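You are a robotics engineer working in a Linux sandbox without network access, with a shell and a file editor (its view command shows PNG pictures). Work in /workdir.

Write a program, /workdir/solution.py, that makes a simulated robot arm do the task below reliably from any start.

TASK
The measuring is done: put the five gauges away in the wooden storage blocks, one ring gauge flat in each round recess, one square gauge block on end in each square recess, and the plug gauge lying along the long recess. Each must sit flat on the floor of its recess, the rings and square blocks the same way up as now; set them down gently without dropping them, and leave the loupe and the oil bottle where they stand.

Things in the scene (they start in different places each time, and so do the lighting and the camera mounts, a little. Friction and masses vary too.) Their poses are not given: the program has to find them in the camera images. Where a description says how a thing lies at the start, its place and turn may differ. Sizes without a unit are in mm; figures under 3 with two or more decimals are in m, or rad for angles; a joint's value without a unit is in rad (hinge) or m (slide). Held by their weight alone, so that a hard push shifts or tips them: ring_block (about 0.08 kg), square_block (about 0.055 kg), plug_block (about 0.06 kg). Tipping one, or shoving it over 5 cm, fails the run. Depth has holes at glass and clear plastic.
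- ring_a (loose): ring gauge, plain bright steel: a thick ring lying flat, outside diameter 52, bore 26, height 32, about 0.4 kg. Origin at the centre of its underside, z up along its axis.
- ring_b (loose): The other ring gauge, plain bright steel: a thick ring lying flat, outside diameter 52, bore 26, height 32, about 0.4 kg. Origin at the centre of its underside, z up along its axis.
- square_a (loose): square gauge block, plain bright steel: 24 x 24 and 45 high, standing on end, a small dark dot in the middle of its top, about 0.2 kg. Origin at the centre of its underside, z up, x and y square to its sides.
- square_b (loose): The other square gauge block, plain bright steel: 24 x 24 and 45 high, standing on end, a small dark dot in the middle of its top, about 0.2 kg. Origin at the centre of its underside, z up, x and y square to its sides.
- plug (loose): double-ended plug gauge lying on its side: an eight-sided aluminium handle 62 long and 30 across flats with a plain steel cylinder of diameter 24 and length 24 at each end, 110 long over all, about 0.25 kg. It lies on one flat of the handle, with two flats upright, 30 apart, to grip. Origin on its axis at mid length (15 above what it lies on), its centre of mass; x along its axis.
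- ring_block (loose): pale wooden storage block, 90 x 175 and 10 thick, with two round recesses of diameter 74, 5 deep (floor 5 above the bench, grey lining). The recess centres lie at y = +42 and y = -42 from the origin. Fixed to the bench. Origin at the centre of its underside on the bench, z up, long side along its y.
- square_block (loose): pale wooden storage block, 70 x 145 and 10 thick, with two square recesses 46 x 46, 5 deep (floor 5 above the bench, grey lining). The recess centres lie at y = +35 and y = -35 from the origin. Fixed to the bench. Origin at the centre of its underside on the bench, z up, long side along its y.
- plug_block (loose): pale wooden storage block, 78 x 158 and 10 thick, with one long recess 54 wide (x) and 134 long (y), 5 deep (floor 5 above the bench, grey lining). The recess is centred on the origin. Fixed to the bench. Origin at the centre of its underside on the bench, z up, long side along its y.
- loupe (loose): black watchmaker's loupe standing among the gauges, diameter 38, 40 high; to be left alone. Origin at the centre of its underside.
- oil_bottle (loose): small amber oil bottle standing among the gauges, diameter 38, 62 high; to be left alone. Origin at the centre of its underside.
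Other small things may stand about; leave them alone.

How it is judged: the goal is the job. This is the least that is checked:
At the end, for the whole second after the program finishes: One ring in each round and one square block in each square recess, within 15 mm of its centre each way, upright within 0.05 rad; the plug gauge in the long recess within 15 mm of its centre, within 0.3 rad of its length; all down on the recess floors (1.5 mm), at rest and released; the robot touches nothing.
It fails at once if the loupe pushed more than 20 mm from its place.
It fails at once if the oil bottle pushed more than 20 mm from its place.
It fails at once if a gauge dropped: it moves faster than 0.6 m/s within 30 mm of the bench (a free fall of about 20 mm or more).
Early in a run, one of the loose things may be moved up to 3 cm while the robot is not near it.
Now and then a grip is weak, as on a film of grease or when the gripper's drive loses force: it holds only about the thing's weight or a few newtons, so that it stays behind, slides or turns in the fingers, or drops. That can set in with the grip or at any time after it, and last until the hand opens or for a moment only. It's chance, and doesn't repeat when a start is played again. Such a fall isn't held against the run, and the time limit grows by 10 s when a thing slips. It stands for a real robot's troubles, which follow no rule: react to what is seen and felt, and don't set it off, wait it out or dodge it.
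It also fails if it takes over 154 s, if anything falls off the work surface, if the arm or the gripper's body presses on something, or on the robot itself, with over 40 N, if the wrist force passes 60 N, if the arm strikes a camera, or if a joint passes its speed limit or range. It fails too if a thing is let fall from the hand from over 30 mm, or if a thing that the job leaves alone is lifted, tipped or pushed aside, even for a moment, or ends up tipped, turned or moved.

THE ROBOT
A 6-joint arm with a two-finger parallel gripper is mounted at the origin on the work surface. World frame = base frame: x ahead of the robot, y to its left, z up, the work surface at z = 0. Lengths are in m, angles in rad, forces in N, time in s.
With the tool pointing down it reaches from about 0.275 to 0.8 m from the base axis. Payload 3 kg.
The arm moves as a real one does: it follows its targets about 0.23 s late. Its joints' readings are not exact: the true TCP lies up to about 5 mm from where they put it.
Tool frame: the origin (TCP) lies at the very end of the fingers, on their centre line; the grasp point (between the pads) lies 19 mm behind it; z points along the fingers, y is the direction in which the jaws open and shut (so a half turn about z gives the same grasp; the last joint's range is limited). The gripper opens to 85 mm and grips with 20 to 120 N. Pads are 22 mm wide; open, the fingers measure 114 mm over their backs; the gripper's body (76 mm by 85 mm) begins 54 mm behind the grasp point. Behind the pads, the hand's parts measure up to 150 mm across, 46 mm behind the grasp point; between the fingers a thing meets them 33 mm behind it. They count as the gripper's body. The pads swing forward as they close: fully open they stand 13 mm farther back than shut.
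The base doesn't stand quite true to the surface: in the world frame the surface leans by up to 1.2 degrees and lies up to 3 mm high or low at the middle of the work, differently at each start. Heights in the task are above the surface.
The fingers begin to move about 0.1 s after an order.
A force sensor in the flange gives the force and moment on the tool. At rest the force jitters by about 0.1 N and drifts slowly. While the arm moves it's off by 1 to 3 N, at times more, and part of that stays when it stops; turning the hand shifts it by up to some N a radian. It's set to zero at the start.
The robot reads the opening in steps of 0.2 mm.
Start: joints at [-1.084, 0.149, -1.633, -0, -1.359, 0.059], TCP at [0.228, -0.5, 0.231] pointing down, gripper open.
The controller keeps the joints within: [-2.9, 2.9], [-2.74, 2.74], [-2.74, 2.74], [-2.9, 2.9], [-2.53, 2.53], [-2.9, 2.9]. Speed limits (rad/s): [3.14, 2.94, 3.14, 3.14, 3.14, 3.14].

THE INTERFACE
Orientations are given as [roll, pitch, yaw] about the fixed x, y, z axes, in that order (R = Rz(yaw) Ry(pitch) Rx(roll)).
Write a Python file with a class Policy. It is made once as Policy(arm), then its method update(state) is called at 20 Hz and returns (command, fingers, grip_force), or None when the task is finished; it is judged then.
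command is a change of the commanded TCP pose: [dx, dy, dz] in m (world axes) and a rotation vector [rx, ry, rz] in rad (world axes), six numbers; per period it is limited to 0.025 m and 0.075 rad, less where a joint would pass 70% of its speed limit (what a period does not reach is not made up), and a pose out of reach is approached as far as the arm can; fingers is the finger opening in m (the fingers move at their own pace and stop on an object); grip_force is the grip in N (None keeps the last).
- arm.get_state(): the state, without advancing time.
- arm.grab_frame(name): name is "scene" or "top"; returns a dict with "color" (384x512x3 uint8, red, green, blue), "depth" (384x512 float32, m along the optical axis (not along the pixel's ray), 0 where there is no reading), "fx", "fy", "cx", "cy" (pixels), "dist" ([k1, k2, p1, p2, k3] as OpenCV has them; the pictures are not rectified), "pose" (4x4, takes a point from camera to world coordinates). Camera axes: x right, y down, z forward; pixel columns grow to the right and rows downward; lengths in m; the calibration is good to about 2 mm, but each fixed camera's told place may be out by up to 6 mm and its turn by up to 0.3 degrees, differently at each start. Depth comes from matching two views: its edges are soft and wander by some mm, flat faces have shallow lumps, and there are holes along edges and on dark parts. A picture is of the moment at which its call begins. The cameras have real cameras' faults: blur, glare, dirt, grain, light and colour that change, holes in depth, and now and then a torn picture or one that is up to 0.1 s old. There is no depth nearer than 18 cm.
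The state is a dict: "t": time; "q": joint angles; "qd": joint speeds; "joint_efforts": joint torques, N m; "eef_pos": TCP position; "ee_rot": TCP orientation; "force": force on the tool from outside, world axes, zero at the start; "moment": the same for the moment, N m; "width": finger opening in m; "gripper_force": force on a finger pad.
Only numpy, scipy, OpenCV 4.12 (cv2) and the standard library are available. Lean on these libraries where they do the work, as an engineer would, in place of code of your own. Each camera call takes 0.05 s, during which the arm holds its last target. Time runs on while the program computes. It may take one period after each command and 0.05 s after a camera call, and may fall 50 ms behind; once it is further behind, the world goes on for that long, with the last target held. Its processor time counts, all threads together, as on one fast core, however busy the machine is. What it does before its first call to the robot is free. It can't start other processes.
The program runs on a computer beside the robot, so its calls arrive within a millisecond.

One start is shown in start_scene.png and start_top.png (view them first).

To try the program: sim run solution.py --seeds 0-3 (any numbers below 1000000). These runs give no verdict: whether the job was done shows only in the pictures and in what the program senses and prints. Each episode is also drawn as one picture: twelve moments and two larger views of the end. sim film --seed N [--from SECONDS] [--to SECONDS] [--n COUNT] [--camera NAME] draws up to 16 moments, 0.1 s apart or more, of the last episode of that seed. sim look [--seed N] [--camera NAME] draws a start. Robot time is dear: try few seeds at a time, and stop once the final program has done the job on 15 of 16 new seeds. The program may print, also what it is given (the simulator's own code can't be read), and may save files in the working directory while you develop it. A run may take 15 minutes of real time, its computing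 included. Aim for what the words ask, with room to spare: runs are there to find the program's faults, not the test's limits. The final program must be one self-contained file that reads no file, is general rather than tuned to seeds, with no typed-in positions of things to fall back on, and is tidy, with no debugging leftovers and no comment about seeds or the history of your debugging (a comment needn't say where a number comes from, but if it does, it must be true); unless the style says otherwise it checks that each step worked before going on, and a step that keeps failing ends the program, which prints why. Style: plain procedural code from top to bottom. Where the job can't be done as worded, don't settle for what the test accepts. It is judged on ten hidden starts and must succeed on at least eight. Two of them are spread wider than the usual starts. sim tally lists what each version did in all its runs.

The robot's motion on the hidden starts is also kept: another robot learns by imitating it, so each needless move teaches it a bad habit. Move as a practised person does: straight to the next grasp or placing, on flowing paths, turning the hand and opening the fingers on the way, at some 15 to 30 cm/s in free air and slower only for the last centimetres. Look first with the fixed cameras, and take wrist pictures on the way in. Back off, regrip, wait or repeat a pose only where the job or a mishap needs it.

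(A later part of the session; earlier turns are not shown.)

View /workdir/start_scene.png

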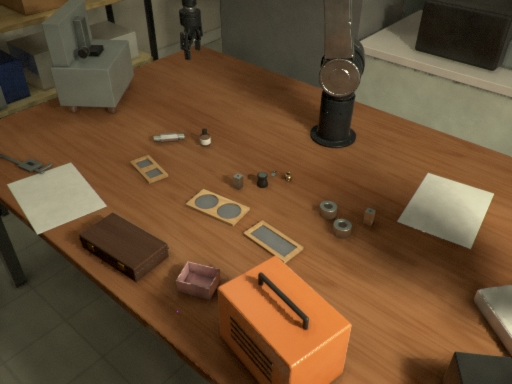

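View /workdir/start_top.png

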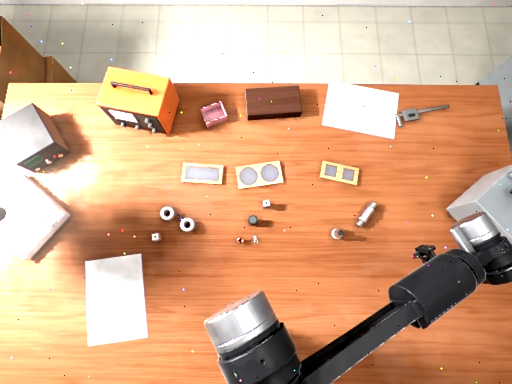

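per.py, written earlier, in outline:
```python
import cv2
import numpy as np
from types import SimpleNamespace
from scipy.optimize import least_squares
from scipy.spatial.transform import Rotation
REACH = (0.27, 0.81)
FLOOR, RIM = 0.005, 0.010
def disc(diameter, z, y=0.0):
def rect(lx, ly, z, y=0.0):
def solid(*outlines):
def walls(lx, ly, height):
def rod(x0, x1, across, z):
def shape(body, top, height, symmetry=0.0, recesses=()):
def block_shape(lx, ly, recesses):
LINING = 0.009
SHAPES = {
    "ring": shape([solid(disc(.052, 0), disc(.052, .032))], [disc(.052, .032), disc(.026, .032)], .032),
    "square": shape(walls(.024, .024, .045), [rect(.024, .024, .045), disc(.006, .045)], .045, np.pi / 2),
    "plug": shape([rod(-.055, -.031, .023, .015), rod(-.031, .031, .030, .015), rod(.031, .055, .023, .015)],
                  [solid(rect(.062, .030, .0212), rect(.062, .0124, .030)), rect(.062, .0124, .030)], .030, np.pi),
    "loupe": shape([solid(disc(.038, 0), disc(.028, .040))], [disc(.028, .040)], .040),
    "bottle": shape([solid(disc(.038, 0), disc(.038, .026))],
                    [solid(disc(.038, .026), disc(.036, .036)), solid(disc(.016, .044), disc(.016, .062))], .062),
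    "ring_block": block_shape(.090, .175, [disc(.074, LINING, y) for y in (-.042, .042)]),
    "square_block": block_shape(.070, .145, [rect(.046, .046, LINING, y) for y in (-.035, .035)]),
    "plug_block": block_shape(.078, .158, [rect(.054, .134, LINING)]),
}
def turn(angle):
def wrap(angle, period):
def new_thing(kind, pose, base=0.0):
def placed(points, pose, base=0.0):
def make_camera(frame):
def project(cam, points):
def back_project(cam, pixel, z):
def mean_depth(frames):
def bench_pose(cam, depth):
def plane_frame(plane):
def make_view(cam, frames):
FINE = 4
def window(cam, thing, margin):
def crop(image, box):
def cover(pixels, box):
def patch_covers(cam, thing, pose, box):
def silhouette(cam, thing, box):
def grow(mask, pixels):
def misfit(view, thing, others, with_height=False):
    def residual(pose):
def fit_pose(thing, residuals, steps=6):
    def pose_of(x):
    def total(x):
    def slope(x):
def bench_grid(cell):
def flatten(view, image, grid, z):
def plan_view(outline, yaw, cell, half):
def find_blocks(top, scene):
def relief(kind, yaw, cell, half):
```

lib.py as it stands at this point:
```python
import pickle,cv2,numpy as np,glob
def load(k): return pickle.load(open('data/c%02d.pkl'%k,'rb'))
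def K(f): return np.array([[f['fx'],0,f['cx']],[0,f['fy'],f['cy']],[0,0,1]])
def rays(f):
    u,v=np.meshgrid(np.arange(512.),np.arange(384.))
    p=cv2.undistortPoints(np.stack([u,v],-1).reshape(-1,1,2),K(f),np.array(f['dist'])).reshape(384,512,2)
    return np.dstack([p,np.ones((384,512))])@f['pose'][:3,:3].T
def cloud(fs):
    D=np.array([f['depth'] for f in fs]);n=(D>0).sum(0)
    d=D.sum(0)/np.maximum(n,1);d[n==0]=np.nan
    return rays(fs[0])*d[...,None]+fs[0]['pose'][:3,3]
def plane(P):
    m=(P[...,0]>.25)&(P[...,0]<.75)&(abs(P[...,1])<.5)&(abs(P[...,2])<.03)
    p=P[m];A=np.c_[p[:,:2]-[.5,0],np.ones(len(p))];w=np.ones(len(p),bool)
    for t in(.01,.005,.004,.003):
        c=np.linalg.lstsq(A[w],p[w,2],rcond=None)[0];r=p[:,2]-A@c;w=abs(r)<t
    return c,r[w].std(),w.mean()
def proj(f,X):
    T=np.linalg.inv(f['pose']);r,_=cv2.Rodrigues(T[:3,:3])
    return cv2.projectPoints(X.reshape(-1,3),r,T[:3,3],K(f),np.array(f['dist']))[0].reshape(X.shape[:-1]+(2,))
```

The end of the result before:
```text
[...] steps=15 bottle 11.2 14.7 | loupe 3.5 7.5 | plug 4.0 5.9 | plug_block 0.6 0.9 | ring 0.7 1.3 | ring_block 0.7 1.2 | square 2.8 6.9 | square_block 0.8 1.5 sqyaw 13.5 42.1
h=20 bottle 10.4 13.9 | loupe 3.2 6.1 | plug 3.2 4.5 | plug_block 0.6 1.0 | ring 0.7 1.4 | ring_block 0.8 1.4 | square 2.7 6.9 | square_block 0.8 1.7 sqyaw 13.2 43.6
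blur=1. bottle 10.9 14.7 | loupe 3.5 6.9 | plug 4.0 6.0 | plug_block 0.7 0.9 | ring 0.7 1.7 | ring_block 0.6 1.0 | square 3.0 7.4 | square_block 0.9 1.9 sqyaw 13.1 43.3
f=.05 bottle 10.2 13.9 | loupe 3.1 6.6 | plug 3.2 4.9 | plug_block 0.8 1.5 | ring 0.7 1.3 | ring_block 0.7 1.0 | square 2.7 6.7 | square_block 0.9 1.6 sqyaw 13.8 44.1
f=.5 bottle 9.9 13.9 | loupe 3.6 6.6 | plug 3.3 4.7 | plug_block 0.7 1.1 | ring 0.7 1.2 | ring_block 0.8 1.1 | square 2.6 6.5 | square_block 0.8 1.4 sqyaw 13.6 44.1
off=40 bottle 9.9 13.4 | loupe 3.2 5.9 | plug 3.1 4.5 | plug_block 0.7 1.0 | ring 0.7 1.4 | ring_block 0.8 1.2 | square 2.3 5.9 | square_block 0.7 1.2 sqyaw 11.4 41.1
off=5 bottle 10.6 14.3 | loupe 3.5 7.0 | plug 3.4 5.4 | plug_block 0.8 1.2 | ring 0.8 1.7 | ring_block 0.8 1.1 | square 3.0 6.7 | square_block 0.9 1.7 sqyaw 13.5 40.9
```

```bash
cd /workdir; cat > t4.py <<'E'
from per import *
import per,lib,time,sys
np.set_printoptions(precision=2,suppress=True,linewidth=150)
P.update(off=30,b=.22)
for k in range(10):
    d=lib.load(k);V={}
    for n in('top','scene'):
        c=make_camera(d[n][0]);pl=bench_pose(c,mean_depth(d[n]));c.pose=np.linalg.inv(plane_frame(pl))@c.pose
        V[n]=make_view(c,d[n])
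    B=find_blocks(V['top'],V['scene'])
    A=[];C=[]
    for b in B:
        a,f=fit_pose(b,[misfit(V['scene'],b,B)]);c,g=fit_pose(b,[misfit(V['top'],b,B,True)]);b.pose=c;A.append(a);C.append(c)
    sh=np.mean(np.array(C)-A,0)[:2];V['scene'].cam.pose[:2,3]+=sh
    T=find_standing(V['top'],V['scene'])
    posts=sorted([t for t in T if t.kind in('square','loupe')],key=lambda t:-t.peak)
    print(k)
    for t in posts[1:]:
        br=[];t.shape=SHAPES['loupe']
        for v in V.values():
            box=window(v.cam,t,6);m=silhouette(v.cam,t,box)>.5;im=crop(v.tones,box)/[1,1,.66]
            br+=list(np.percentile(im[m][:,2],[20,50,85])-np.median(im[~m][:,2]))+[im[m][:,0].mean()/np.median(im[~m][:,0])]
        rs=[misfit(V[n],t,T+B,n=='top') for n in V];cl=fit_pose(t,rs)[1].cost
        t.shape=SHAPES['square'];o=[]
        for y in(0,.52,1.05):
            t.pose[2]=y;o.append(fit_pose(t,rs))
        print('  ',t.pose[:2],np.array(br),'loupe %.2f'%cl,np.array([x[1].cost for x in o]),np.degrees([x[0][2]%(np.pi/2) for x in o]).round())
E
OMP_NUM_THREADS=1 python3 t4.py
```

```text
0
   [ 0.46 -0.22] [-0.5  -0.08  0.27  0.46 -0.3  -0.12 -0.02  0.6 ] loupe 3.54 [2.38 2.36 2.41] [27. 31. 40.]
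   [ 0.37 -0.27] [-0.96 -0.34 -0.03  0.35 -0.57 -0.44 -0.13  0.42] loupe 4.69 [4.84 4.87 4.71] [88. 33. 60.]
   [0.48 0.05] [-0.65 -0.22  0.27  0.54 -0.25 -0.13  0.03  0.57] loupe 4.51 [4.27 3.24 3.16] [ 0. 36. 48.]
1
   [ 0.54 -0.03] [-0.37 -0.03  0.25  0.53 -0.38 -0.25 -0.01  0.73] loupe 5.23 [4.92 4.03 3.95] [89. 43. 54.]
   [0.45 0.25] [-0.21  0.03  0.24  0.54 -0.34 -0.23 -0.04  0.77] loupe 4.10 [2.9  2.89 3.56] [19. 19. 63.]
   [ 0.39 -0.32] [-0.82 -0.25  0.09  0.47 -0.67 -0.5  -0.05  0.55] loupe 6.75 [6.61 6.72 6.71] [ 5. 33. 63.]
2
   [0.4  0.36] [-0.36  0.03  0.82  0.7  -0.25 -0.16  0.07  0.88] loupe 4.65 [3.21 3.22 4.96] [ 6. 10. 61.]
   [0.5  0.42] [-0.35 -0.06  0.77  0.76 -0.16 -0.07  0.19  0.85] loupe 5.25 [4.02 3.36 3.32] [60. 44. 44.]
   [0.41 0.14] [-0.99 -0.38  0.08  0.47 -0.71 -0.49  0.01  0.54] loupe 5.88 [7.58 7.69 7.56] [ 5. 16. 66.]
3
   [0.48 0.3 ] [-0.42 -0.04  0.47  0.66 -0.29 -0.1   0.02  0.77] loupe 9.84 [8.14 8.1  8.1 ] [64. 61. 63.]
   [0.54 0.14] [-0.59 -0.16  0.18  0.71 -0.43 -0.28  0.12  0.75] loupe 7.09 [5.79 7.16 5.82] [77. 39. 73.]
   [ 0.44 -0.4 ] [-1.12 -0.4  -0.03  0.36 -0.63 -0.49 -0.05  0.48] loupe 6.27 [6.96 6.84 6.77] [89. 40. 62.]
4
   [ 0.41 -0.34] [-0.43 -0.13  0.35  0.62 -0.31 -0.2   0.    0.71] loupe 3.75 [3.66 2.99 2.98] [11. 39. 42.]
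   [ 0.38 -0.39] [-0.43 -0.03  0.45  0.53 -0.26 -0.16 -0.05  0.52] loupe 5.16 [4.87 4.7  5.53] [11. 30. 61.]
   [0.45 0.04] [-0.87 -0.34 -0.09  0.35 -0.73 -0.49 -0.1   0.45] loupe 5.94 [6.44 6.64 6.35] [72. 29. 60.]
5
   [ 0.49 -0.24] [-0.47 -0.06  0.43  0.54 -0.39 -0.31 -0.04  0.81] loupe 5.09 [3.49 3.69 3.48] [75. 84. 74.]
   [0.38 0.2 ] [-0.54 -0.11  0.22  0.45 -0.41 -0.22  0.1   0.75] loupe 4.68 [3.01 2.97 3.03] [29. 29. 32.]
   [ 0.43 -0.44] [-0.99 -0.34  0.02  0.25 -0.57 -0.42 -0.03  0.55] loupe 4.03 [4.63 4.78 4.78] [ 0. 35. 65.]
6
   [0.51 0.21] [-0.46 -0.06  0.26  0.6  -0.43 -0.26  0.06  0.74] loupe 8.81 [6.56 6.58 6.59] [5. 5. 4.]
   [ 0.43 -0.11] [-0.17  0.03  0.44  0.5  -0.36 -0.25 -0.02  0.77] loupe 4.73 [3.84 3.78 3.8 ] [39. 42. 42.]
   [0.31 0.28] [-1.24 -0.39 -0.09  0.4  -0.78 -0.61 -0.09  0.46] loupe 11.12 [12.72 12.97 12.88] [ 8. 36. 60.]
7
   [0.46 0.5 ] [-0.45  0.04  0.93  0.75 -0.19 -0.11  0.06  0.77] loupe 5.36 [4.24 4.21 4.21] [63. 56. 58.]
   [ 0.48 -0.39] [-0.55 -0.14  0.34  0.67 -0.22 -0.12  0.01  0.63] loupe 4.67 [3.52 3.61 3.51] [65. 59. 64.]
   [ 0.45 -0.03] [-0.87 -0.39 -0.02  0.42 -0.57 -0.4  -0.04  0.44] loupe 6.85 [7.79 7.76 8.15] [23. 22. 57.]
8
   [ 0.45 -0.21] [-0.25  0.01  0.5   0.47 -0.35 -0.25 -0.05  0.74] loupe 4.46 [3.52 3.5  4.41] [18. 19. 60.]
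   [ 0.3  -0.36] [-0.24 -0.04  0.61  0.49 -0.27 -0.03  0.11  0.64] loupe 5.61 [3.53 3.66 3.57] [85.  2. 83.]
   [ 0.46 -0.02] [-0.73 -0.3  -0.06  0.46 -0.9  -0.57 -0.07  0.55] loupe 6.14 [6.88 6.68 7.04] [ 3. 26. 60.]
9
   [0.44 0.18] [-0.35  0.06  0.09  0.81 -0.37 -0.25 -0.01  0.73] loupe 6.56 [5.48 5.24 5.22] [21. 40. 43.]
   [ 0.41 -0.19] [-0.33 -0.02  0.25  0.52 -0.28 -0.19 -0.01  0.56] loupe 6.74 [6.28 6.27 6.93] [19. 21. 58.]
   [0.38 0.32] [-1.03 -0.39  0.07  1.51 -0.51 -0.42 -0.04  0.56] loupe 7.26 [7.89 8.02 7.77] [90. 40. 49.]
```

```bash
cd /workdir; cat > solution.py <<'E'
"""Put two ring gauges, two square gauge blocks and a plug gauge away in their storage blocks.

The job is written top to bottom as generators: each `yield` hands one 20 Hz command to the arm.
Places are in the bench frame (the world frame tilted onto the measured bench, z = 0 on its surface).
A thing's pose is (x, y, yaw) and the hand's pose is (x, y, z, yaw).
"""
from itertools import permutations
from types import SimpleNamespace

import cv2
import numpy as np
from scipy.optimize import least_squares
from scipy.spatial.transform import Rotation

cv2.setNumThreads(1)

PERIOD = 0.05
REACH = (0.275, 0.80)
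MIDDLE = np.array([0.5, 0.0, 0.0])      # reference point for the bench's height
FLOOR, RIM = 0.005, 0.010               # heights of a recess's floor and of a block's top
SPEED, LIFT_SPEED, TURN_SPEED = 0.27, 0.18, 1.0
RAMP = 0.35                             # time to reach full speed
CREEP = 0.015                           # speed while feeling for the floor of a recess
GRIP = 60.0
SUBPIXELS = 4

# Width between the pads, height of the finger tips above the gauge's underside, block it belongs in.
GAUGES = {
    "ring": SimpleNamespace(width=0.052, tips=0.009, block="ring_block"),
    "square": SimpleNamespace(width=0.024, tips=0.013, block="square_block"),
    "plug": SimpleNamespace(width=0.030, tips=0.009, block="plug_block"),
}


class Failure(Exception):
    """The job cannot go on."""


# ---------------------------------------------------------------- shapes

def disc(diameter, z, y=0.0):
    a = np.linspace(0, 2 * np.pi, 20, endpoint=False)
    return np.c_[diameter / 2 * np.cos(a), y + diameter / 2 * np.sin(a), np.full(20, z)]


def rect(lx, ly, z, y=0.0):
    return np.array([[-lx, -ly, 0], [lx, -ly, 0], [lx, ly, 0], [-lx, ly, 0]]) / 2 + [0, y, z]


def solid(*outlines):
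    return np.vstack(outlines)


def walls(lx, ly, height):
    low, high = rect(lx, ly, 0), rect(lx, ly, height)
    return [solid(low[[i - 1, i]], high[[i - 1, i]]) for i in range(4)]


def rod(x0, x1, across, z):
    a = np.pi / 8 + np.arange(8) * np.pi / 4
    r = across / 2 / np.cos(np.pi / 8)
    return solid(*[np.c_[np.full(8, x), r * np.cos(a), z + r * np.sin(a)] for x in (x0, x1)])


def shape(body, top, symmetry=0.0, recesses=()):
    """Convex patches of even colour: `body` is drawn from far to near, then `top` in order."""
    points = solid(*body, *top)
    return SimpleNamespace(body=body, top=top, symmetry=symmetry, recesses=recesses, points=points,
                           height=points[:, 2].max(), radius=np.hypot(*points.T[:2]).max())


def block_shape(lx, ly, recesses):
    return shape([solid(rect(lx, ly, 0), rect(lx, ly, RIM))], [rect(lx, ly, RIM), *recesses], np.pi, recesses)


SHAPES = {
    "ring": shape([solid(disc(.052, 0), disc(.052, .032))], [disc(.052, .032), disc(.026, .032)]),
    "square": shape(walls(.024, .024, .045), [rect(.024, .024, .045), disc(.006, .045)], np.pi / 2),
    "plug": shape([rod(-.055, -.031, .023, .015), rod(-.031, .031, .030, .015), rod(.031, .055, .023, .015)],
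                  [rect(.062, .030, .021), rect(.062, .0124, .030)], np.pi),
    "loupe": shape([solid(disc(.038, 0), disc(.028, .040))], [disc(.028, .040)]),
    "bottle": shape([solid(disc(.038, 0), disc(.038, .040))], [solid(disc(.018, .040), disc(.018, .062))]),
    "ring_block": block_shape(.090, .175, [disc(.074, .009, y) for y in (-.042, .042)]),
    "square_block": block_shape(.070, .145, [rect(.046, .046, .009, y) for y in (-.035, .035)]),
    "plug_block": block_shape(.078, .158, [rect(.054, .134, .009)]),
}


def new_thing(kind, pose):
    """`base` is the height of its underside, `home` the number of the recess a gauge sits in."""
    return SimpleNamespace(kind=kind, shape=SHAPES[kind], pose=np.array(pose, float), base=0.0, home=None)


def turn(angle):
    c, s = np.cos(angle), np.sin(angle)
    return np.array([[c, -s, 0], [s, c, 0], [0, 0, 1]])


def wrap(angle, period):
    return (angle + period / 2) % period - period / 2


def distance(a, b):
    return np.hypot(a[0] - b[0], a[1] - b[1])


def placed(points, pose, base=0.0):
    return points @ turn(pose[2]).T + [pose[0], pose[1], base]


def rigid(rotvec, shift):
    frame = np.eye(4)
    frame[:3, :3], frame[:3, 3] = Rotation.from_rotvec(rotvec).as_matrix(), shift
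    return frame


def apply(frame, points):
    return points @ frame[:3, :3].T + frame[:3, 3]


# ---------------------------------------------------------------- cameras

def make_camera(frame):
    matrix = np.array([[frame["fx"], 0, frame["cx"]], [0, frame["fy"], frame["cy"]], [0, 0, 1]])
    dist = np.asarray(frame["dist"], float)
    rays, _ = cv2.initInverseRectificationMap(matrix, dist, None, np.eye(3), frame["depth"].shape[::-1], cv2.CV_32FC2)
    rays = np.dstack([rays, np.ones(rays.shape[:2], np.float32)])
    told = np.array(frame["pose"], float)
    return SimpleNamespace(matrix=matrix, dist=dist, rays=rays, told=told, pose=told)


def project(cam, points):
    """Pixels of points; spelt out because cv2.projectPoints is slowed by its Jacobians."""
    p = (points - cam.pose[:3, 3]) @ cam.pose[:3, :3]
    x, y = p[..., 0] / p[..., 2], p[..., 1] / p[..., 2]
    k1, k2, p1, p2, k3 = cam.dist
    r2 = x * x + y * y
    radial = 1 + r2 * (k1 + r2 * (k2 + r2 * k3))
    u = x * radial + 2 * p1 * x * y + p2 * (r2 + 2 * x * x)
    v = y * radial + 2 * p2 * x * y + p1 * (r2 + 2 * y * y)
    return np.stack([u * cam.matrix[0, 0] + cam.matrix[0, 2], v * cam.matrix[1, 1] + cam.matrix[1, 2]], -1)


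def meet_level(pose, sights, z):
    """Where lines of sight (camera axes) of a camera at `pose` cross the height z."""
    rays = sights @ pose[:3, :3].T
    return pose[:2, 3] + rays[..., :2] * ((z - pose[2, 3]) / rays[..., 2])[..., None]


def back_project(cam, pixel, z):
    sight = cv2.undistortPoints(np.array([[pixel]], float), cam.matrix, cam.dist)[0, 0]
    return meet_level(cam.pose, np.append(sight, 1), z)


def mean_depth(frames):
    depths = np.array([f["depth"] for f in frames])
    count = (depths > 0).sum(0, dtype=np.float32)
    return np.where(count >= len(frames) / 3, depths.sum(0) / np.maximum(count, 1), np.float32(np.nan))


def plane_frame(plane):
    """Bench-to-world transform for a plane given as (slope in x, slope in y, height at MIDDLE)."""
    return rigid([plane[1], -plane[0], 0], MIDDLE + [0, 0, plane[2]]) @ rigid(np.zeros(3), -MIDDLE)


def level_camera(cam, depth):
    """Fit the bench in the camera's depth and express the camera's pose relative to it."""
    p = apply(cam.told, (cam.rays[::3, ::3] * depth[::3, ::3, None]).reshape(-1, 3))
    p = p[(p[:, 0] > 0.2) & (np.hypot(p[:, 0], p[:, 1]) < REACH[1]) & (abs(p[:, 2]) < 0.03)]
    terms = np.c_[p[:, :2] - MIDDLE[:2], np.ones(len(p))]
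    keep = np.ones(len(p), bool)
    for limit in (0.010, 0.006, 0.005, 0.004, 0.004):
        plane = np.linalg.lstsq(terms[keep], p[keep, 2], rcond=None)[0]
        keep = abs(p[:, 2] - terms @ plane) < limit
    cam.pose = np.linalg.inv(plane_frame(plane)) @ cam.told
    cam.depth_scale = 1.0


def adjust_cameras(cams, marks):
    """Correct both cameras so that they agree on the bench and on `marks` (points each has measured).

    The unknowns are each camera's place, turn and depth scale and the bench's plane, each held
    near its told value by its expected error. Returns the bench-to-world transform.
    """
    spread = np.array(([0.0021] * 3 + [0.0028] * 3 + [0.004]) * 2 + [0.012, 0.012, 0.002])
    corners = rect(0.3, 0.7, 0) + MIDDLE
    sights = [apply(np.linalg.inv(cam.pose), m) for cam, m in zip(cams, marks)]
    benches = [apply(np.linalg.inv(cam.pose), corners) for cam in cams]

    def unpack(x):
        e = x * spread
        bench = plane_frame(e[14:])
        poses = [np.linalg.inv(bench) @ cam.told @ rigid(d[:3], d[3:6]) for cam, d in zip(cams, (e[:7], e[7:]))]
        return bench, poses, 1 + e[[6, 13]]

    def residual(x):
        _, poses, scales = unpack(x)
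        off_bench = [apply(pose, b * scale)[:, 2] for pose, b, scale in zip(poses, benches, scales)]
        first, second = [meet_level(pose, s, marks[0][:, 2]) for pose, s in zip(poses, sights)]
        return np.r_[x, np.ravel(off_bench) / 0.0007, np.ravel(first - second) / 0.0008]

    bench, poses, scales = unpack(least_squares(residual, np.zeros(len(spread)), method="lm", ftol=1e-3).x)
    for cam, pose, scale in zip(cams, poses, scales):
        cam.pose, cam.depth_scale = pose, scale
    return bench


def make_view(cam, frames):
    """Pictures merged into `tones` (warmth, greenness, brightness: all logarithmic) and `height`."""
    colors = [f["color"] for f in frames]
    if len(colors) > 2:
        color = np.sum(colors, 0, dtype=np.float32) - np.max(colors, 0) - np.min(colors, 0)
        color /= len(colors) - 2
    else:
        color = np.mean(colors, 0, dtype=np.float32)
    tones = cv2.transform(cv2.log(color + 30), np.float32([[1, 0, -1], [-1, 2, -1], [.22, .22, .22]]))
    view = SimpleNamespace(cam=cam, tones=tones, depth=mean_depth(frames))
    measure_height(view)
    return view


def measure_height(view):
    cam = view.cam
    rise = cam.rays @ (cam.pose[2, :3] * cam.depth_scale).astype(np.float32)
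    view.height = rise * view.depth + np.float32(cam.pose[2, 3])


# ---------------------------------------------------------------- fitting outlines to pictures

def window(cam, thing, margin):
    """Corners (low, high) of the part of the picture that holds the thing."""
    pixels = project(cam, placed(thing.shape.points, thing.pose, thing.base))
    size = np.array(cam.rays.shape[1::-1])
    low = np.clip(pixels.min(0) - margin, 0, size - 2).astype(int)
    return low, np.clip(pixels.max(0) + margin + 2, low + 2, size).astype(int)


def crop(image, box):
    return image[box[0][1]:box[1][1], box[0][0]:box[1][0]]


def cover(pixels, box):
    """The share of each pixel in the box that lies within the convex hull of `pixels`."""
    w, h = box[1] - box[0]
    canvas = np.zeros((h * SUBPIXELS, w * SUBPIXELS), np.uint8)
    corners = np.rint(((pixels - box[0] + 0.5) * SUBPIXELS - 0.5) * 16).astype(np.int32)
    cv2.fillConvexPoly(canvas, cv2.convexHull(corners), 255, cv2.LINE_8, 4)
    return cv2.resize(canvas, (w, h), interpolation=cv2.INTER_AREA) * np.float32(1 / 255)


def silhouette(cam, thing, box):
    return cover(project(cam, placed(thing.shape.points, thing.pose, thing.base)), box)


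def grow(mask, pixels):
    return cv2.dilate((mask > 0.2).astype(np.uint8), np.ones((2 * pixels + 1,) * 2, np.uint8)) > 0


def patch_covers(cam, thing, pose, box):
    body, top = thing.shape.body, thing.shape.top
    ends = np.cumsum([0] + [len(p) for p in body + top])
    points = placed(thing.shape.points, pose, thing.base)
    pixels = project(cam, points)
    order = sorted(range(len(body)), key=lambda i: -distance(points[ends[i]:ends[i + 1]].mean(0), cam.pose[:2, 3]))
    return [cover(pixels[ends[i]:ends[i + 1]], box) for i in order + list(range(len(body), len(ends) - 1))]


def neighbours(cam, thing, things, box):
    near = [t for t in things if t is not thing and distance(t.pose, thing.pose) < 0.22]
    windows = [window(cam, t, 1) for t in near]
    return [t for t, (low, high) in zip(near, windows) if (low < box[1]).all() and (high > box[0]).all()]


def misfit(view, thing, things):
    """A function of the pose: the picture less a drawing of the thing, its patches coloured to match."""
    cam = view.cam
    box = window(cam, thing, 5)
    outline = silhouette(cam, thing, box)
    use = grow(outline, 5) & ~grow(crop(view.height, box) > 0.08, 2)
    behind = []
    for other in neighbours(cam, thing, things, box):
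        farther = distance(other.pose, cam.pose[:2, 3]) > distance(thing.pose, cam.pose[:2, 3])
        if other.shape.recesses or (farther and not thing.shape.recesses):
            behind += patch_covers(cam, other, other.pose, box)
        else:
            use &= ~grow(silhouette(cam, other, box), 1)
    tones = crop(view.tones, box)
    data = tones[use] - np.median(tones, (0, 1))
    slopes = np.argwhere(use) / use.shape - 0.5

    def residual(pose):
        shown, free = [], np.ones(use.shape, np.float32)
        for patch in reversed(behind + patch_covers(cam, thing, pose, box)):
            shown.append(patch * free)
            free = free - shown[-1]
        layers = cv2.GaussianBlur(cv2.merge(shown + [free]), (5, 5), 0.7)[use]
        terms = np.c_[layers, slopes * layers[:, -1:]]
        colours = np.linalg.solve(terms.T @ terms + 0.3 * np.eye(terms.shape[1]), terms.T @ data)
        return (data - terms @ colours).ravel()
    return residual


def fit_pose(views, thing, things, turns=(0.0,)):
    """The pose near the present one that best explains the views, starting from each of `turns`."""
    residuals = [misfit(view, thing, things) for view in views]
    unit = np.diag([0.001, 0.001, 0.001 / thing.shape.radius])[:3 if thing.shape.symmetry else 2]

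    def total(x, start):
        return np.concatenate([residual(start + x @ unit) for residual in residuals])

    def slope(x, start):
        return np.transpose([total(x + d, start) - total(x - d, start) for d in np.eye(len(x))]) / 2

    fits = []
    for start in [thing.pose + [0, 0, t] for t in turns]:
        fit = least_squares(total, np.zeros(len(unit)), slope, args=(start,), x_scale=4.0,
                            loss="soft_l1", f_scale=0.15, max_nfev=5, ftol=3e-3)
        fits.append((fit.cost, start + fit.x @ unit))
    return min(fits, key=lambda f: f[0])[1]


def refit(views, thing, things):
    thing.pose = fit_pose(views, thing, things, (0, np.pi / 6, -np.pi / 6) if thing.kind == "square" else (0,))


# ---------------------------------------------------------------- finding things

def bench_grid(cell):
    """Places on the bench, and which of them the arm can reach."""
    grid = np.dstack(np.meshgrid(np.arange(0.1, 0.9, cell), np.arange(-0.75, 0.75, cell)))
    radius = np.linalg.norm(grid, axis=2)
    return grid, (radius > REACH[0] - 0.01) & (radius < REACH[1] + 0.01)


def flatten(view, images, grid, z):
    """The images as they lie on the grid at height z."""
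    pixels = project(view.cam, np.dstack([grid, np.full(grid.shape[:2], z)])).astype(np.float32)
    return [cv2.remap(image, pixels, None, cv2.INTER_LINEAR, borderMode=cv2.BORDER_REPLICATE) for image in images]


def plan_view(outline, yaw, cell, half):
    return cover(placed(outline, (0, 0, yaw))[:, :2] / cell, (np.full(2, -half), np.full(2, half + 1)))


def relief(kind, yaw, cell, half):
    s = SHAPES[kind]
    return np.max([plan_view(p, yaw, cell, half) * np.float32(p[:, 2].max()) for p in s.body + s.top], 0)


def best_match(scores):
    key = max(scores, key=lambda k: scores[k].max())
    at = np.unravel_index(scores[key].argmax(), scores[key].shape)
    return key, at, scores[key][at]


def find_blocks(top, scene):
    """Match each block against what stands a little proud of the bench and what is grey."""
    cell, half = 0.006, 19
    grid, work = bench_grid(cell)
    height, = flatten(top, [np.nan_to_num(top.height)], grid, RIM)
    raised = np.clip(height / 0.004 - 1, -1, 1) * ~grow(height > 0.02, 1)
    warmth, in_front = flatten(scene, [scene.tones[..., 0], np.nan_to_num(scene.height, nan=1)], grid, RIM)
    grey = np.clip(2.2 - 4 * warmth / np.median(warmth[work]), -1, 1) * (in_front < 0.02)
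    maps = np.dstack([raised, grey]).astype(np.float32)
    scores = {}
    for kind in (gauge.block for gauge in GAUGES.values()):
        for yaw in np.arange(0, np.pi, np.pi / 15):
            wood = plan_view(SHAPES[kind].top[0], yaw, cell, half)
            lining = sum(plan_view(recess, yaw, cell, half) for recess in SHAPES[kind].recesses)
            template = np.dstack([2 * wood - 0.7 * lining - grow(wood, 2), 2 * lining - wood]).astype(np.float32)
            scores[kind, yaw] = np.pad(cv2.matchTemplate(maps, template, cv2.TM_CCORR), half) * work / abs(template).sum()
    blocks = []
    while scores:
        (kind, yaw), at, score = best_match(scores)
        if score < 0.3:
            raise Failure(f"cannot find the {kind}")
        blocks.append(new_thing(kind, [*grid[at], yaw]))
        free = np.linalg.norm(grid - grid[at], axis=2) > 0.07
        scores = {key: s * free for key, s in scores.items() if key[0] != kind}
    return blocks


def darkness(views, thing):
    """How much darker the thing is than the bench around it."""
    total = 0.0
    for view in views:
        box = window(view.cam, thing, 6)
        inside = silhouette(view.cam, thing, box) > 0.5
        brightness = crop(view.tones, box)[..., 2]
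        total += np.median(brightness[~inside]) - np.median(brightness[inside])
    return total


def find_standing(top, scene):
    """Match the gauges, the loupe and the bottle against the heights seen from above."""
    cell, z = 0.004, 0.035
    grid, work = bench_grid(cell)
    height, = flatten(top, [np.nan_to_num(top.height, nan=0.03)], grid, z)     # dark and glass parts leave holes
    from_side, = flatten(scene, [np.nan_to_num(scene.height, nan=1)], grid, 0.02)
    work &= grow(from_side > 0.015, 2)
    scores = {}
    for group, kind, yaws in (("ring", "ring", [0]), ("plug", "plug", np.arange(0, np.pi, np.pi / 15)),
                              ("post", "square", [0]), ("post", "loupe", [0])):
        half = int(SHAPES[kind].radius / cell) + 4
        for yaw in yaws:
            template = relief(kind, yaw, cell, half)
            if kind == "ring":
                template *= 1 - 0.8 * plan_view(SHAPES[kind].top[-1], yaw, cell, half)
            template = cv2.GaussianBlur(template, (0, 0), 1.0)
            gain = (2 * cv2.matchTemplate(height, template, cv2.TM_CCORR)
                    - cv2.matchTemplate(height ** 2, grow(template / 0.02, 1).astype(np.float32), cv2.TM_CCORR))
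            scores[group, kind, yaw] = np.pad(gain / (template ** 2).sum(), half) * work
    wanted, things, posts = {"ring": 2, "plug": 1, "post": 4}, [], []
    while scores:
        (group, kind, yaw), at, score = best_match(scores)
        if score < 0.55:
            raise Failure("cannot find all the gauges, the loupe and the bottle")
        xy = back_project(top.cam, project(top.cam, np.append(grid[at], z)), 0.85 * SHAPES[kind].height)
        local = (grid - grid[at]) @ turn(yaw)[:2, :2]
        gap = np.hypot(np.maximum(abs(local[..., 0]) - (0.04 if kind == "plug" else 0), 0), local[..., 1])
        if group == "post":
            posts.append((height[gap < 0.015].max(), new_thing("loupe", [*xy, 0])))
        else:
            things.append(new_thing(kind, [*xy, yaw]))
        wanted[group] -= 1
        free = gap > (0.036 if kind == "ring" else 0.026)
        scores = {key: s * free for key, s in scores.items() if wanted[key[0]]}
    # Of the four upright posts the tallest is the bottle, and the darkest of the rest is the loupe.
    *rest, bottle = [thing for _, thing in sorted(posts, key=lambda p: p[0])]
    rest.sort(key=lambda thing: darkness((top, scene), thing))
    return things + [new_thing(kind, thing.pose)
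                     for kind, thing in zip(("square", "square", "loupe", "bottle"), rest + [bottle])]


def find_clutter(top, things):
    """Points (x, y, height) on whatever else stands near the work."""
    height = top.height[::2, ::2]
    smooth = cv2.blur(np.nan_to_num(top.height), (3, 3))[::2, ::2]
    box = (np.zeros(2, int), np.array(height.shape[::-1]))
    known = sum(cover(project(top.cam, placed(t.shape.points, t.pose, t.base)) / 2, box) for t in things)
    keep = (smooth > 0.007) & (height > 0.005) & (height < 0.25) & ~grow(known, 2)
    points = np.c_[meet_level(top.cam.pose, top.cam.rays[::2, ::2][keep], height[keep]), height[keep] + 0.012]
    return points[(points[:, 0] > 0.12) & (np.hypot(points[:, 0], points[:, 1]) < REACH[1] + 0.1)]


def survey(job):
    """Calibrate the cameras against each other and find everything."""
    views = []
    for name, count in (("top", 6), ("scene", 3)):
        frames = [job.arm.grab_frame(name) for _ in range(count)]
        job.cams[name] = make_camera(frames[0])
        level_camera(job.cams[name], mean_depth(frames))
        views.append(make_view(job.cams[name], frames))
    blocks = find_blocks(*views)
    marks = [[], []]
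    for block in blocks:
        for view, seen in zip(views[::-1], marks[::-1]):
            refit([view], block, blocks)
            seen.append(apply(np.linalg.inv(view.cam.pose), np.append(block.pose[:2], RIM)))
    cams = [view.cam for view in views]
    job.bench = adjust_cameras(cams, [apply(cam.pose, np.array(seen)) for cam, seen in zip(cams, marks)])
    for i, block in enumerate(blocks):
        block.pose[:2] = np.mean([meet_level(cam.pose, seen[i], RIM) for cam, seen in zip(cams, marks)], 0)
    for view in views:
        measure_height(view)
    job.things = blocks + find_standing(*views)
    for thing in job.things:
        if thing.kind in GAUGES:
            refit(views, thing, job.things)
    job.clutter = find_clutter(views[0], job.things)
    for thing in job.things:
        memorise(views[1], thing, job.things)


# ---------------------------------------------------------------- keeping track of things

def covered_by_others(cam, thing, things, box):
    mask = np.zeros((box[1] - box[0])[::-1], bool)
    for other in neighbours(cam, thing, things, box):
        if not other.shape.recesses:
            mask |= grow(silhouette(cam, other, box), 1)
    return mask


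def memorise(view, thing, things):
    """Keep the thing's look in the scene camera, to notice if it moves."""
    box = window(view.cam, thing, 3)
    mask = grow(silhouette(view.cam, thing, box), 2) & ~covered_by_others(view.cam, thing, things, box)
    thing.memory = SimpleNamespace(box=box, mask=mask, tones=crop(view.tones, box).copy())


def hand_shadow(job, cam, box):
    """The pixels that the hand may hide."""
    hand = hand_pose(job)
    fingers = placed(solid(rect(.04, .13, 0), rect(.05, .16, .06)), hand[[0, 1, 3]], hand[2])
    body = placed(solid(disc(.16, .06), disc(.16, .45)), hand[[0, 1, 3]], hand[2])
    return grow(cover(project(cam, fingers), box) + cover(project(cam, body), box), 3)


def picture_shift(job, view, thing):
    """How many pixels the thing has moved since it was memorised; None if it cannot be told."""
    cam, memory = view.cam, thing.memory
    mask = memory.mask & ~covered_by_others(cam, thing, job.things, memory.box) & ~hand_shadow(job, cam, memory.box)
    if mask.sum() < max(0.5 * memory.mask.sum(), 40):
        return None
    box = (np.maximum(memory.box[0] - 15, 0), memory.box[1] + 15)
    match = cv2.matchTemplate(crop(view.tones, box), memory.tones, cv2.TM_CCOEFF_NORMED, mask=mask.astype(np.uint8))
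    match = np.nan_to_num(match, posinf=0, neginf=0)
    _, best, _, at = cv2.minMaxLoc(match)
    x, y = memory.box[0] - box[0]
    if best < 0.6:
        return None
    return np.zeros(2) if match[y, x] > best - 0.03 else np.array(at) - [x, y]


def glance(job, things):
    """Check with the scene camera that things are where they were. Returns whether any has moved."""
    cam = job.cams["scene"]
    frames = [job.arm.grab_frame("scene")]
    view = make_view(cam, frames)
    shifts = [(thing, picture_shift(job, view, thing)) for thing in things]
    shifts = [(thing, shift) for thing, shift in shifts if shift is not None and shift.any()]
    if not shifts:
        return False
    view = make_view(cam, [job.arm.grab_frame("scene")])       # a second picture rules out a torn one
    moved = False
    for thing, first in shifts:
        shift = picture_shift(job, view, thing)
        if shift is None or not shift.any():
            continue
        z = thing.base + thing.shape.height / 2
        thing.pose[:2] = back_project(cam, project(cam, np.append(thing.pose[:2], z)) + shift, z)
        if thing.shape.symmetry or thing.kind in GAUGES:
            refit([view], thing, job.things)
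        memorise(view, thing, job.things)
        print(f"the {thing.kind} has moved")
        moved = True
    return moved


# ---------------------------------------------------------------- planning

def footprint(kind, cell=0.004):
    half = int(SHAPES[kind].radius / cell) + 2
    height = relief(kind, 0, cell, half)
    rows, cols = np.nonzero(height > 0.004)
    return np.c_[(cols - half) * cell, (rows - half) * cell, cv2.dilate(height, np.ones((3, 3)))[rows, cols]]


FOOTPRINTS = {kind: footprint(kind) for kind in SHAPES}


def obstacles(job, *ignored):
    """Points (x, y, height) on everything but the ignored things."""
    things = [t for t in job.things if not any(t is other for other in ignored)]
    return solid(job.clutter, *[placed(FOOTPRINTS[t.kind], t.pose, t.base) for t in things])


def hand_gap(points, xy, z, yaws, opening):
    """For each yaw, the room sideways between the points and the hand with its tips at (xy, z)."""
    points = points[(np.hypot(*(points[:, :2] - xy).T) < 0.12) & (points[:, 2] > z - 0.004)]
    rise = points[:, 2] - z
    half_x = np.interp(rise, [0.035, 0.045, 0.06, 0.07], [0.012, 0.02, 0.02, 0.04])
    half_y = np.interp(rise, [0.02, 0.065], [opening / 2 + 0.0145, 0.075])
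    dx, dy = (points[:, :2] - xy).T
    c, s = np.cos(yaws)[:, None], np.sin(yaws)[:, None]
    over_x, over_y = abs(c * dx + s * dy) - half_x, abs(c * dy - s * dx) - half_y
    gap = np.hypot(np.maximum(over_x, 0), np.maximum(over_y, 0)) + np.minimum(np.maximum(over_x, over_y), 0)
    return gap.min(1, initial=0.05)


def crowding(gap):
    return (np.maximum(0.018 - gap, 0) / 0.008) ** 2


def yaw_choices(base, step, xy):
    """Hand yaws base + k * step that keep the last joint well within its range at xy."""
    bearing = np.arctan2(xy[1], xy[0])
    yaws = base + step * (np.arange(-18, 19) + np.round((bearing - base) / step))
    return yaws[abs(yaws - bearing) < 2.5]


def block_for(job, gauge):
    return next(t for t in job.things if t.kind == GAUGES[gauge.kind].block)


def recess_pose(block, number):
    """The pose of a gauge that sits squarely in the middle of the recess."""
    centre = placed(block.shape.recesses[number].mean(0), block.pose)
    return np.array([centre[0], centre[1], block.pose[2] + np.pi / 2])


def place_choices(job, gauge, number):
    """The place over the recess, the hand yaws that suit it and their costs."""
    spec, block = GAUGES[gauge.kind], block_for(job, gauge)
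    home = recess_pose(block, number)
    yaws = yaw_choices(home[2], gauge.shape.symmetry or np.pi / 18, home)
    gaps = hand_gap(obstacles(job, gauge, block), home[:2], FLOOR + spec.tips, yaws, spec.width + 0.016)
    return home[:2], yaws, crowding(gaps)


def plan_grasp(job, gauge, number, yaw_now):
    """The hand pose and opening with room for the fingers at both ends and little turning, and its cost."""
    spec = GAUGES[gauge.kind]
    _, place_yaws, place_costs = place_choices(job, gauge, number)
    yaws = yaw_choices(gauge.pose[2], gauge.shape.symmetry or np.pi / 18, gauge.pose)
    turning = 0.3 * abs(yaws - yaw_now) + (0.4 * abs(yaws[:, None] - place_yaws) + place_costs).min(1)
    points, plans = obstacles(job, gauge), []
    for play, narrow_cost in ((0.015, 0.0), (0.012, 0.4), (0.009, 1.5)):
        opening = spec.width + 2 * play
        costs = turning + narrow_cost + crowding(hand_gap(points, gauge.pose[:2], spec.tips, yaws, opening))
        plans.append(SimpleNamespace(cost=costs.min(), opening=opening,
                                     hand=np.array([*gauge.pose[:2], spec.tips, yaws[costs.argmin()]])))
    return min(plans, key=lambda plan: plan.cost)


def plan_place(job, gauge, number, yaw_now):
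    xy, yaws, costs = place_choices(job, gauge, number)
    return np.array([*xy, FLOOR + GAUGES[gauge.kind].tips, yaws[(costs + 0.4 * abs(yaws - yaw_now)).argmin()]])


def choose_next(job):
    """The gauge and recess that start the shortest round, putting off gauges that are hemmed in."""
    gauges = [t for t in job.things if t.kind in GAUGES]
    loose = [g for g in gauges if g.home is None]
    free = {g.kind: [(n, recess_pose(block_for(job, g), n)) for n in range(len(block_for(job, g).shape.recesses))
                     if not any(o.kind == g.kind and o.home == n for o in gauges)] for g in loose}
    hand = final_goal(job)

    def rest_of_round(at, left, used):
        return min((distance(at, g.pose) + distance(g.pose, home)
                    + rest_of_round(home, left[:i] + left[i + 1:], used + [(g.kind, n)])
                    for i, g in enumerate(left) for n, home in free[g.kind] if (g.kind, n) not in used), default=0)

    options = [(distance(hand, g.pose) + distance(g.pose, home) + 0.1 * plan_grasp(job, g, n, hand[3]).cost
                + rest_of_round(home, loose[:i] + loose[i + 1:], [(g.kind, n)]), i, n)
               for i, g in enumerate(loose) for n, home in free[g.kind]]
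    _, i, number = min(options)
    return loose[i], number


# ---------------------------------------------------------------- moving
# The hand's goal is a sum of smooth strokes that overlap in time, so lifting, crossing, turning
# and lowering flow into each other.

def progress(stroke, t):
    """The share of a stroke done at time t: eased up to a steady speed and eased down again."""
    def run(u):
        k = np.clip(u / stroke.ramp, 0, 1)
        return stroke.ramp * (k ** 3 - k ** 4 / 2) + np.maximum(u - stroke.ramp, 0)
    return (run(t - stroke.start) - run(t - stroke.start - stroke.span)) / stroke.span


def make_stroke(delta, start, span=None, ramp=RAMP):
    delta = np.array(delta, float)
    if span is None:
        span = max(np.hypot(*delta[:2]) / SPEED, abs(delta[2]) / LIFT_SPEED, abs(delta[3]) / TURN_SPEED, 0.6 * ramp)
    return SimpleNamespace(delta=delta, start=start, span=span, ramp=ramp, end=start + span + ramp)


def goal_at(job, t):
    return job.origin + sum(s.delta * progress(s, t) for s in job.strokes)


def final_goal(job):
    return job.origin + sum(s.delta for s in job.strokes)


def hand_pose(job):
    """Where the hand is, by its joint readings."""
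    state = job.state
    xyz = apply(np.linalg.inv(job.bench), np.asarray(state["eef_pos"])) + np.append(job.bias, 0)
    return np.append(xyz, job.yaw + wrap(state["ee_rot"][2] - job.yaw, 2 * np.pi))


def halt(job, pose):
    job.origin, job.strokes = np.array(pose, float), []


def now(job):
    return job.arm.get_state()["t"]


def step(job):
    """Send one command towards the present goal."""
    goal = goal_at(job, now(job) + PERIOD)
    position = apply(job.bench, goal[:3] - np.append(job.bias, 0))
    position[:2] *= max(1, (REACH[0] + 0.005) / np.hypot(*position[:2]))
    rotation = Rotation.from_matrix(job.bench[:3, :3]) * Rotation.from_euler("xyz", [np.pi, 0, goal[3]])
    move, swing = position - job.position, (rotation * job.rotation.inv()).as_rotvec()
    share = 1 / max(1, np.linalg.norm(move) / 0.017, np.linalg.norm(swing) / 0.06)
    job.position = job.position + share * move
    job.rotation = Rotation.from_rotvec(share * swing) * job.rotation
    job.yaw = goal[3]
    yield share * np.r_[move, swing], job.fingers, GRIP


def run_until(job, t):
    while job.state["t"] < t - 0.01:
        yield from step(job)


def plan_transfer(job, target, points, radius, hang):
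    """Strokes up, across and down to the target that clear the points.

    `radius` covers the hand and its load, and the load hangs `hang` below the finger tips.
    """
    t, start = now(job), final_goal(job)
    across = make_stroke((target - start) * [1, 1, 0, 1], 0)
    times = np.arange(0, across.end + PERIOD, PERIOD)
    share = progress(across, times)
    path = start[:2] + share[:, None] * across.delta[:2]
    points = points[np.hypot(*(points[:, :2] - path.mean(0)).T) < distance(start, target) / 2 + 0.15]
    gap = np.hypot(points[:, 0] - path[:, :1], points[:, 1] - path[:, 1:])
    beside_fingers = np.where(gap < radius, points[:, 2], 0).max(1, initial=RIM) + hang + 0.012
    beside_body = np.where(gap < 0.09, points[:, 2], 0).max(1, initial=0) - 0.04
    need = np.maximum(beside_fingers, beside_body)
    sweep = np.hypot(*across.delta[:2]) + 0.05 * abs(across.delta[3])
    away = (share * sweep > 0.002) & ((1 - share) * sweep > 0.002)
    times, need = times[away], need[away]
    level = need.max(initial=target[2]) + 0.018
    first = make_stroke([0, 0, level - start[2], 0], t, span=across.span if level < start[2] else None)
    down = make_stroke([0, 0, target[2] - level, 0], 0, ramp=1.3 * RAMP)
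    waits = np.arange(0, 3, PERIOD)
    wait = next(w for w in waits if (start[2] + first.delta[2] * progress(first, t + w + times) >= need).all())
    lead = next(w for w in waits[::-1] - 1
                if (level + down.delta[2] * progress(down, times - across.end + w) >= need).all())
    across = make_stroke(across.delta, t + wait)
    down = make_stroke(down.delta, max(across.end - min(lead, 0.6 * down.end), first.end - RAMP), ramp=down.ramp)
    return first, across, down


# ---------------------------------------------------------------- the job

def pick(job, gauge, number):
    spec = GAUGES[gauge.kind]
    plan = plan_grasp(job, gauge, number, final_goal(job)[3])
    first, across, down = plan_transfer(job, plan.hand, obstacles(job), plan.opening / 2 + 0.03, 0.0)
    job.strokes += [first, across]
    yield from run_until(job, across.start + RAMP)
    job.fingers = plan.opening
    yield from run_until(job, down.start - 0.3)
    if glance(job, [t for t in job.things if t.home is None]):
        plan = plan_grasp(job, gauge, number, plan.hand[3])
        job.fingers = plan.opening
        fix = make_stroke((plan.hand - final_goal(job)) * [1, 1, 0, 1], now(job))
        job.strokes.append(fix)
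        down = make_stroke(down.delta, max(down.start, fix.end - 0.2), ramp=down.ramp)
    job.strokes.append(down)
    yield from run_until(job, down.end + 0.15)
    job.mark = "close"
    job.fingers = 0.0
    yield from run_until(job, now(job) + 0.8)
    halt(job, final_goal(job))


def place(job, gauge, number):
    spec = GAUGES[gauge.kind]
    job.mark = "carry"
    target = plan_place(job, gauge, number, final_goal(job)[3])
    strokes = plan_transfer(job, target + [0, 0, 0.007, 0], obstacles(job, gauge), gauge.shape.radius + 0.025, spec.tips)
    job.strokes += strokes
    creep = make_stroke([0, 0, -0.014, 0], strokes[2].end - 0.25, span=0.014 / CREEP, ramp=0.15)
    job.strokes.append(creep)
    yield from run_until(job, strokes[2].end)
    job.mark = "creep"
    base = job.state["force"][2]
    while job.state["t"] < creep.end + 0.3 and job.state["force"][2] < base + 5:
        yield from step(job)
    job.mark = "touch"
    hand = hand_pose(job)
    print(gauge.kind, "touch", round((hand[2] - target[2]) * 1000, 1), (hand - target)[:2] * 1000)
    halt(job, [*target[:2], hand[2], target[3]])
    yield from run_until(job, now(job) + 0.15)
    job.fingers = spec.width + 0.016
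    yield from run_until(job, now(job) + 0.4)
    gauge.pose, gauge.base, gauge.home = target[[0, 1, 3]], FLOOR, number
    job.mark = "go"


def put_away(arm, job):
    try:
        survey(job)
        job.state = state = arm.get_state()
        job.position, job.rotation = np.array(state["eef_pos"]), Rotation.from_euler("xyz", state["ee_rot"])
        job.yaw = state["ee_rot"][2]
        halt(job, hand_pose(job))
        while any(t.kind in GAUGES and t.home is None for t in job.things):
            gauge, number = choose_next(job)
            yield from pick(job, gauge, number)
            yield from place(job, gauge, number)
        job.strokes.append(make_stroke([0, 0, 0.1, 0], now(job)))
        yield from run_until(job, job.strokes[-1].end + 0.2)
    except Failure as failure:
        print("stopped:", failure)


class Policy:
    def __init__(self, arm):
        self.job = SimpleNamespace(arm=arm, cams={}, bias=np.zeros(2), fingers=0.085)
        self.steps = put_away(arm, self.job)

    def update(self, state):
        self.job.state = state
        return next(self.steps, None)
E
cat > dbg_tail.py <<'E'

import pickle, os, time
class Spy:
    def __init__(s, arm): s.a=arm; s.frames=[]
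    def get_state(s): return s.a.get_state()
    def grab_frame(s, n):
        st=s.a.get_state(); f=s.a.grab_frame(n); s.frames.append((n,st,f)); return f
_P=Policy
class Policy(_P):
    def __init__(s, arm):
        s.spy=Spy(arm); _P.__init__(s, s.spy); s.log=[]
    def update(s, st):
        try:
            out=_P.update(s, st)
        except Exception:
            import traceback; print(traceback.format_exc()); out=None
        g=s.steps; names=[]
        while g is not None and hasattr(g,'gi_code'):
            names.append(g.gi_code.co_name); g=g.gi_yieldfrom
        j=s.job
        s.log.append(dict(st, out=out, mark='/'.join(n for n in names[1:] if n not in('step','run_until')), hand=hand_pose(j) if hasattr(j,'yaw') else None, goal=goal_at(j,st['t']) if hasattr(j,'strokes') else None))
        if out is None or st['t']>150:
            end={n:[s.spy.a.grab_frame(n) for _ in range(4)] for n in('scene','top')}
            name='/workdir/logs/%d.pkl'%(time.time()*1000%1e8)
            pickle.dump(dict(log=s.log,frames=s.spy.frames,end=end,job={k:v for k,v in vars(j).items() if k!='arm'}),open(name,'wb'))
            print('LOG',name)
            return None
        return out
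E
mkdir -p logs; cat > go.sh <<'E'
cat solution.py dbg_tail.py > dbg.py; sim run dbg.py --seeds $1 $2
E
cat > t5.py <<'E'
from solution import *
import lib,time,sys,cProfile
np.set_printoptions(precision=4,suppress=True,linewidth=150)
class A:
    def __init__(s,d):s.d=d;s.i=0
    def grab_frame(s,n):s.i+=1;return s.d[n][s.i%6]
for k in range(10):
    j=SimpleNamespace(arm=A(lib.load(k)),cams={},bias=np.zeros(2));t=time.process_time();survey(j);t1=time.process_time()
    j.origin=np.array([.228,-.5,.23,-1.14]);j.strokes=[];j.yaw=-1.14;j.state=lib.load(k)['state']
    g,n=choose_next(j);t2=time.process_time();m=glance(j,j.things);t3=time.process_time()
    print(k,np.array([t1-t,t2-t1,t3-t2]),m,g.kind,n,len(j.clutter),apply(j.bench,MIDDLE),[round(float(c.depth_scale),4) for c in j.cams.values()],[round(float(plan_grasp(j,g,0,0).cost),1) for g in j.things if g.kind in GAUGES])
E
OMP_NUM_THREADS=1 python3 t5.py
```

```text
0 [0.6254 0.0229 0.0701] False plug 0 1363 [ 0.5     0.     -0.0012] [1.0032, 0.9958] [0.5, 0.0, 0.0, 0.4, 0.5]
1 [0.6459 0.0213 0.0679] False ring 1 1346 [0.5    0.     0.0019] [1.0021, 0.9961] [0.4, 0.0, 0.2, 0.2, 0.5]
2 [0.6059 0.0162 0.0553] False plug 0 1178 [ 0.5     0.     -0.0006] [0.9992, 1.0007] [0.6, 0.0, 0.1, 0.5, 0.1]
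3 [0.5932 0.0194 0.0585] False ring 1 1215 [ 0.5     0.     -0.0007] [0.9944, 1.0023] [5.2, 0.0, 0.0, 0.2, 0.1]
4 [0.5773 0.0158 0.0591] False square 1 1381 [ 0.5     0.     -0.0004] [0.9966, 1.0007] [0.0, 0.0, 0.5, 0.4, 0.5]
5 [0.5485 0.0185 0.0599] False ring 1 1247 [ 0.5     0.     -0.0003] [1.0013, 1.001] [0.5, 0.0, 0.0, 0.4, 0.1]
6 [0.6176 0.0188 0.0651] False ring 0 1419 [0.5    0.     0.0006] [0.9993, 1.0052] [0.0, 0.6, 0.0, 0.5, 0.1]
7 [0.5968 0.0168 0.0644] False ring 0 1215 [0.5    0.     0.0004] [1.0004, 1.0062] [0.0, 0.0, 0.5, 0.4, 0.4]
8 [0.5791 0.0161 0.056 ] False square 0 1311 [ 0.5     0.     -0.0004] [1.0038, 1.0013] [0.4, 0.0, 0.0, 0.1, 0.3]
9 [0.5582 0.021  0.0613] False square 0 1252 [0.5    0.     0.0002] [1.0016, 0.9973] [0.4, 0.1, 0.0, 0.2, 0.5]
```

```bash
cd /workdir; sh go.sh 0-1; ls pics logs
```

```text
seed 0: stopped at 19.41 s: the force at the wrist passed 60 N (19.41 s, 0.36 s of it while the program computed)
  peaks (forces smoothed over 0.04 s; joint_speed as a share of its limit): {'wrist_N': 60.75, 'joint_speed': 0.3}
  printed:
    ring touch -0.0 [0.38424693 0.06534232]
    the ring has moved
    ring touch 3.1 [ 0.40107252 -0.48308084]
seed 1: ran (35.53 s, 0.42 s of it while the program computed)
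  peaks (forces smoothed over 0.04 s; joint_speed as a share of its limit): {'wrist_N': 45.72, 'joint_speed': 0.39}
  printed:
    plug touch 0.6 [ 0.70215307 -0.40551633]
    the ring has moved
    square touch 0.1 [1.9893324  0.61032144]
    ring touch 3.3 [0.09134798 0.1921041 ]
    square touch 1.3 [ 0.6000758  -0.04054451]
    ring touch 3.2 [0.15388536 0.19437206]
    LOG /workdir/logs/20220594.pkl
seed 0 drawn, picture: /workdir/pics/film_12_0.png
seed 1 drawn, picture: /workdir/pics/film_12_1.png
2 run
logs:
20220594.pkl

pics:
film_12_0.png
film_12_1.png
```

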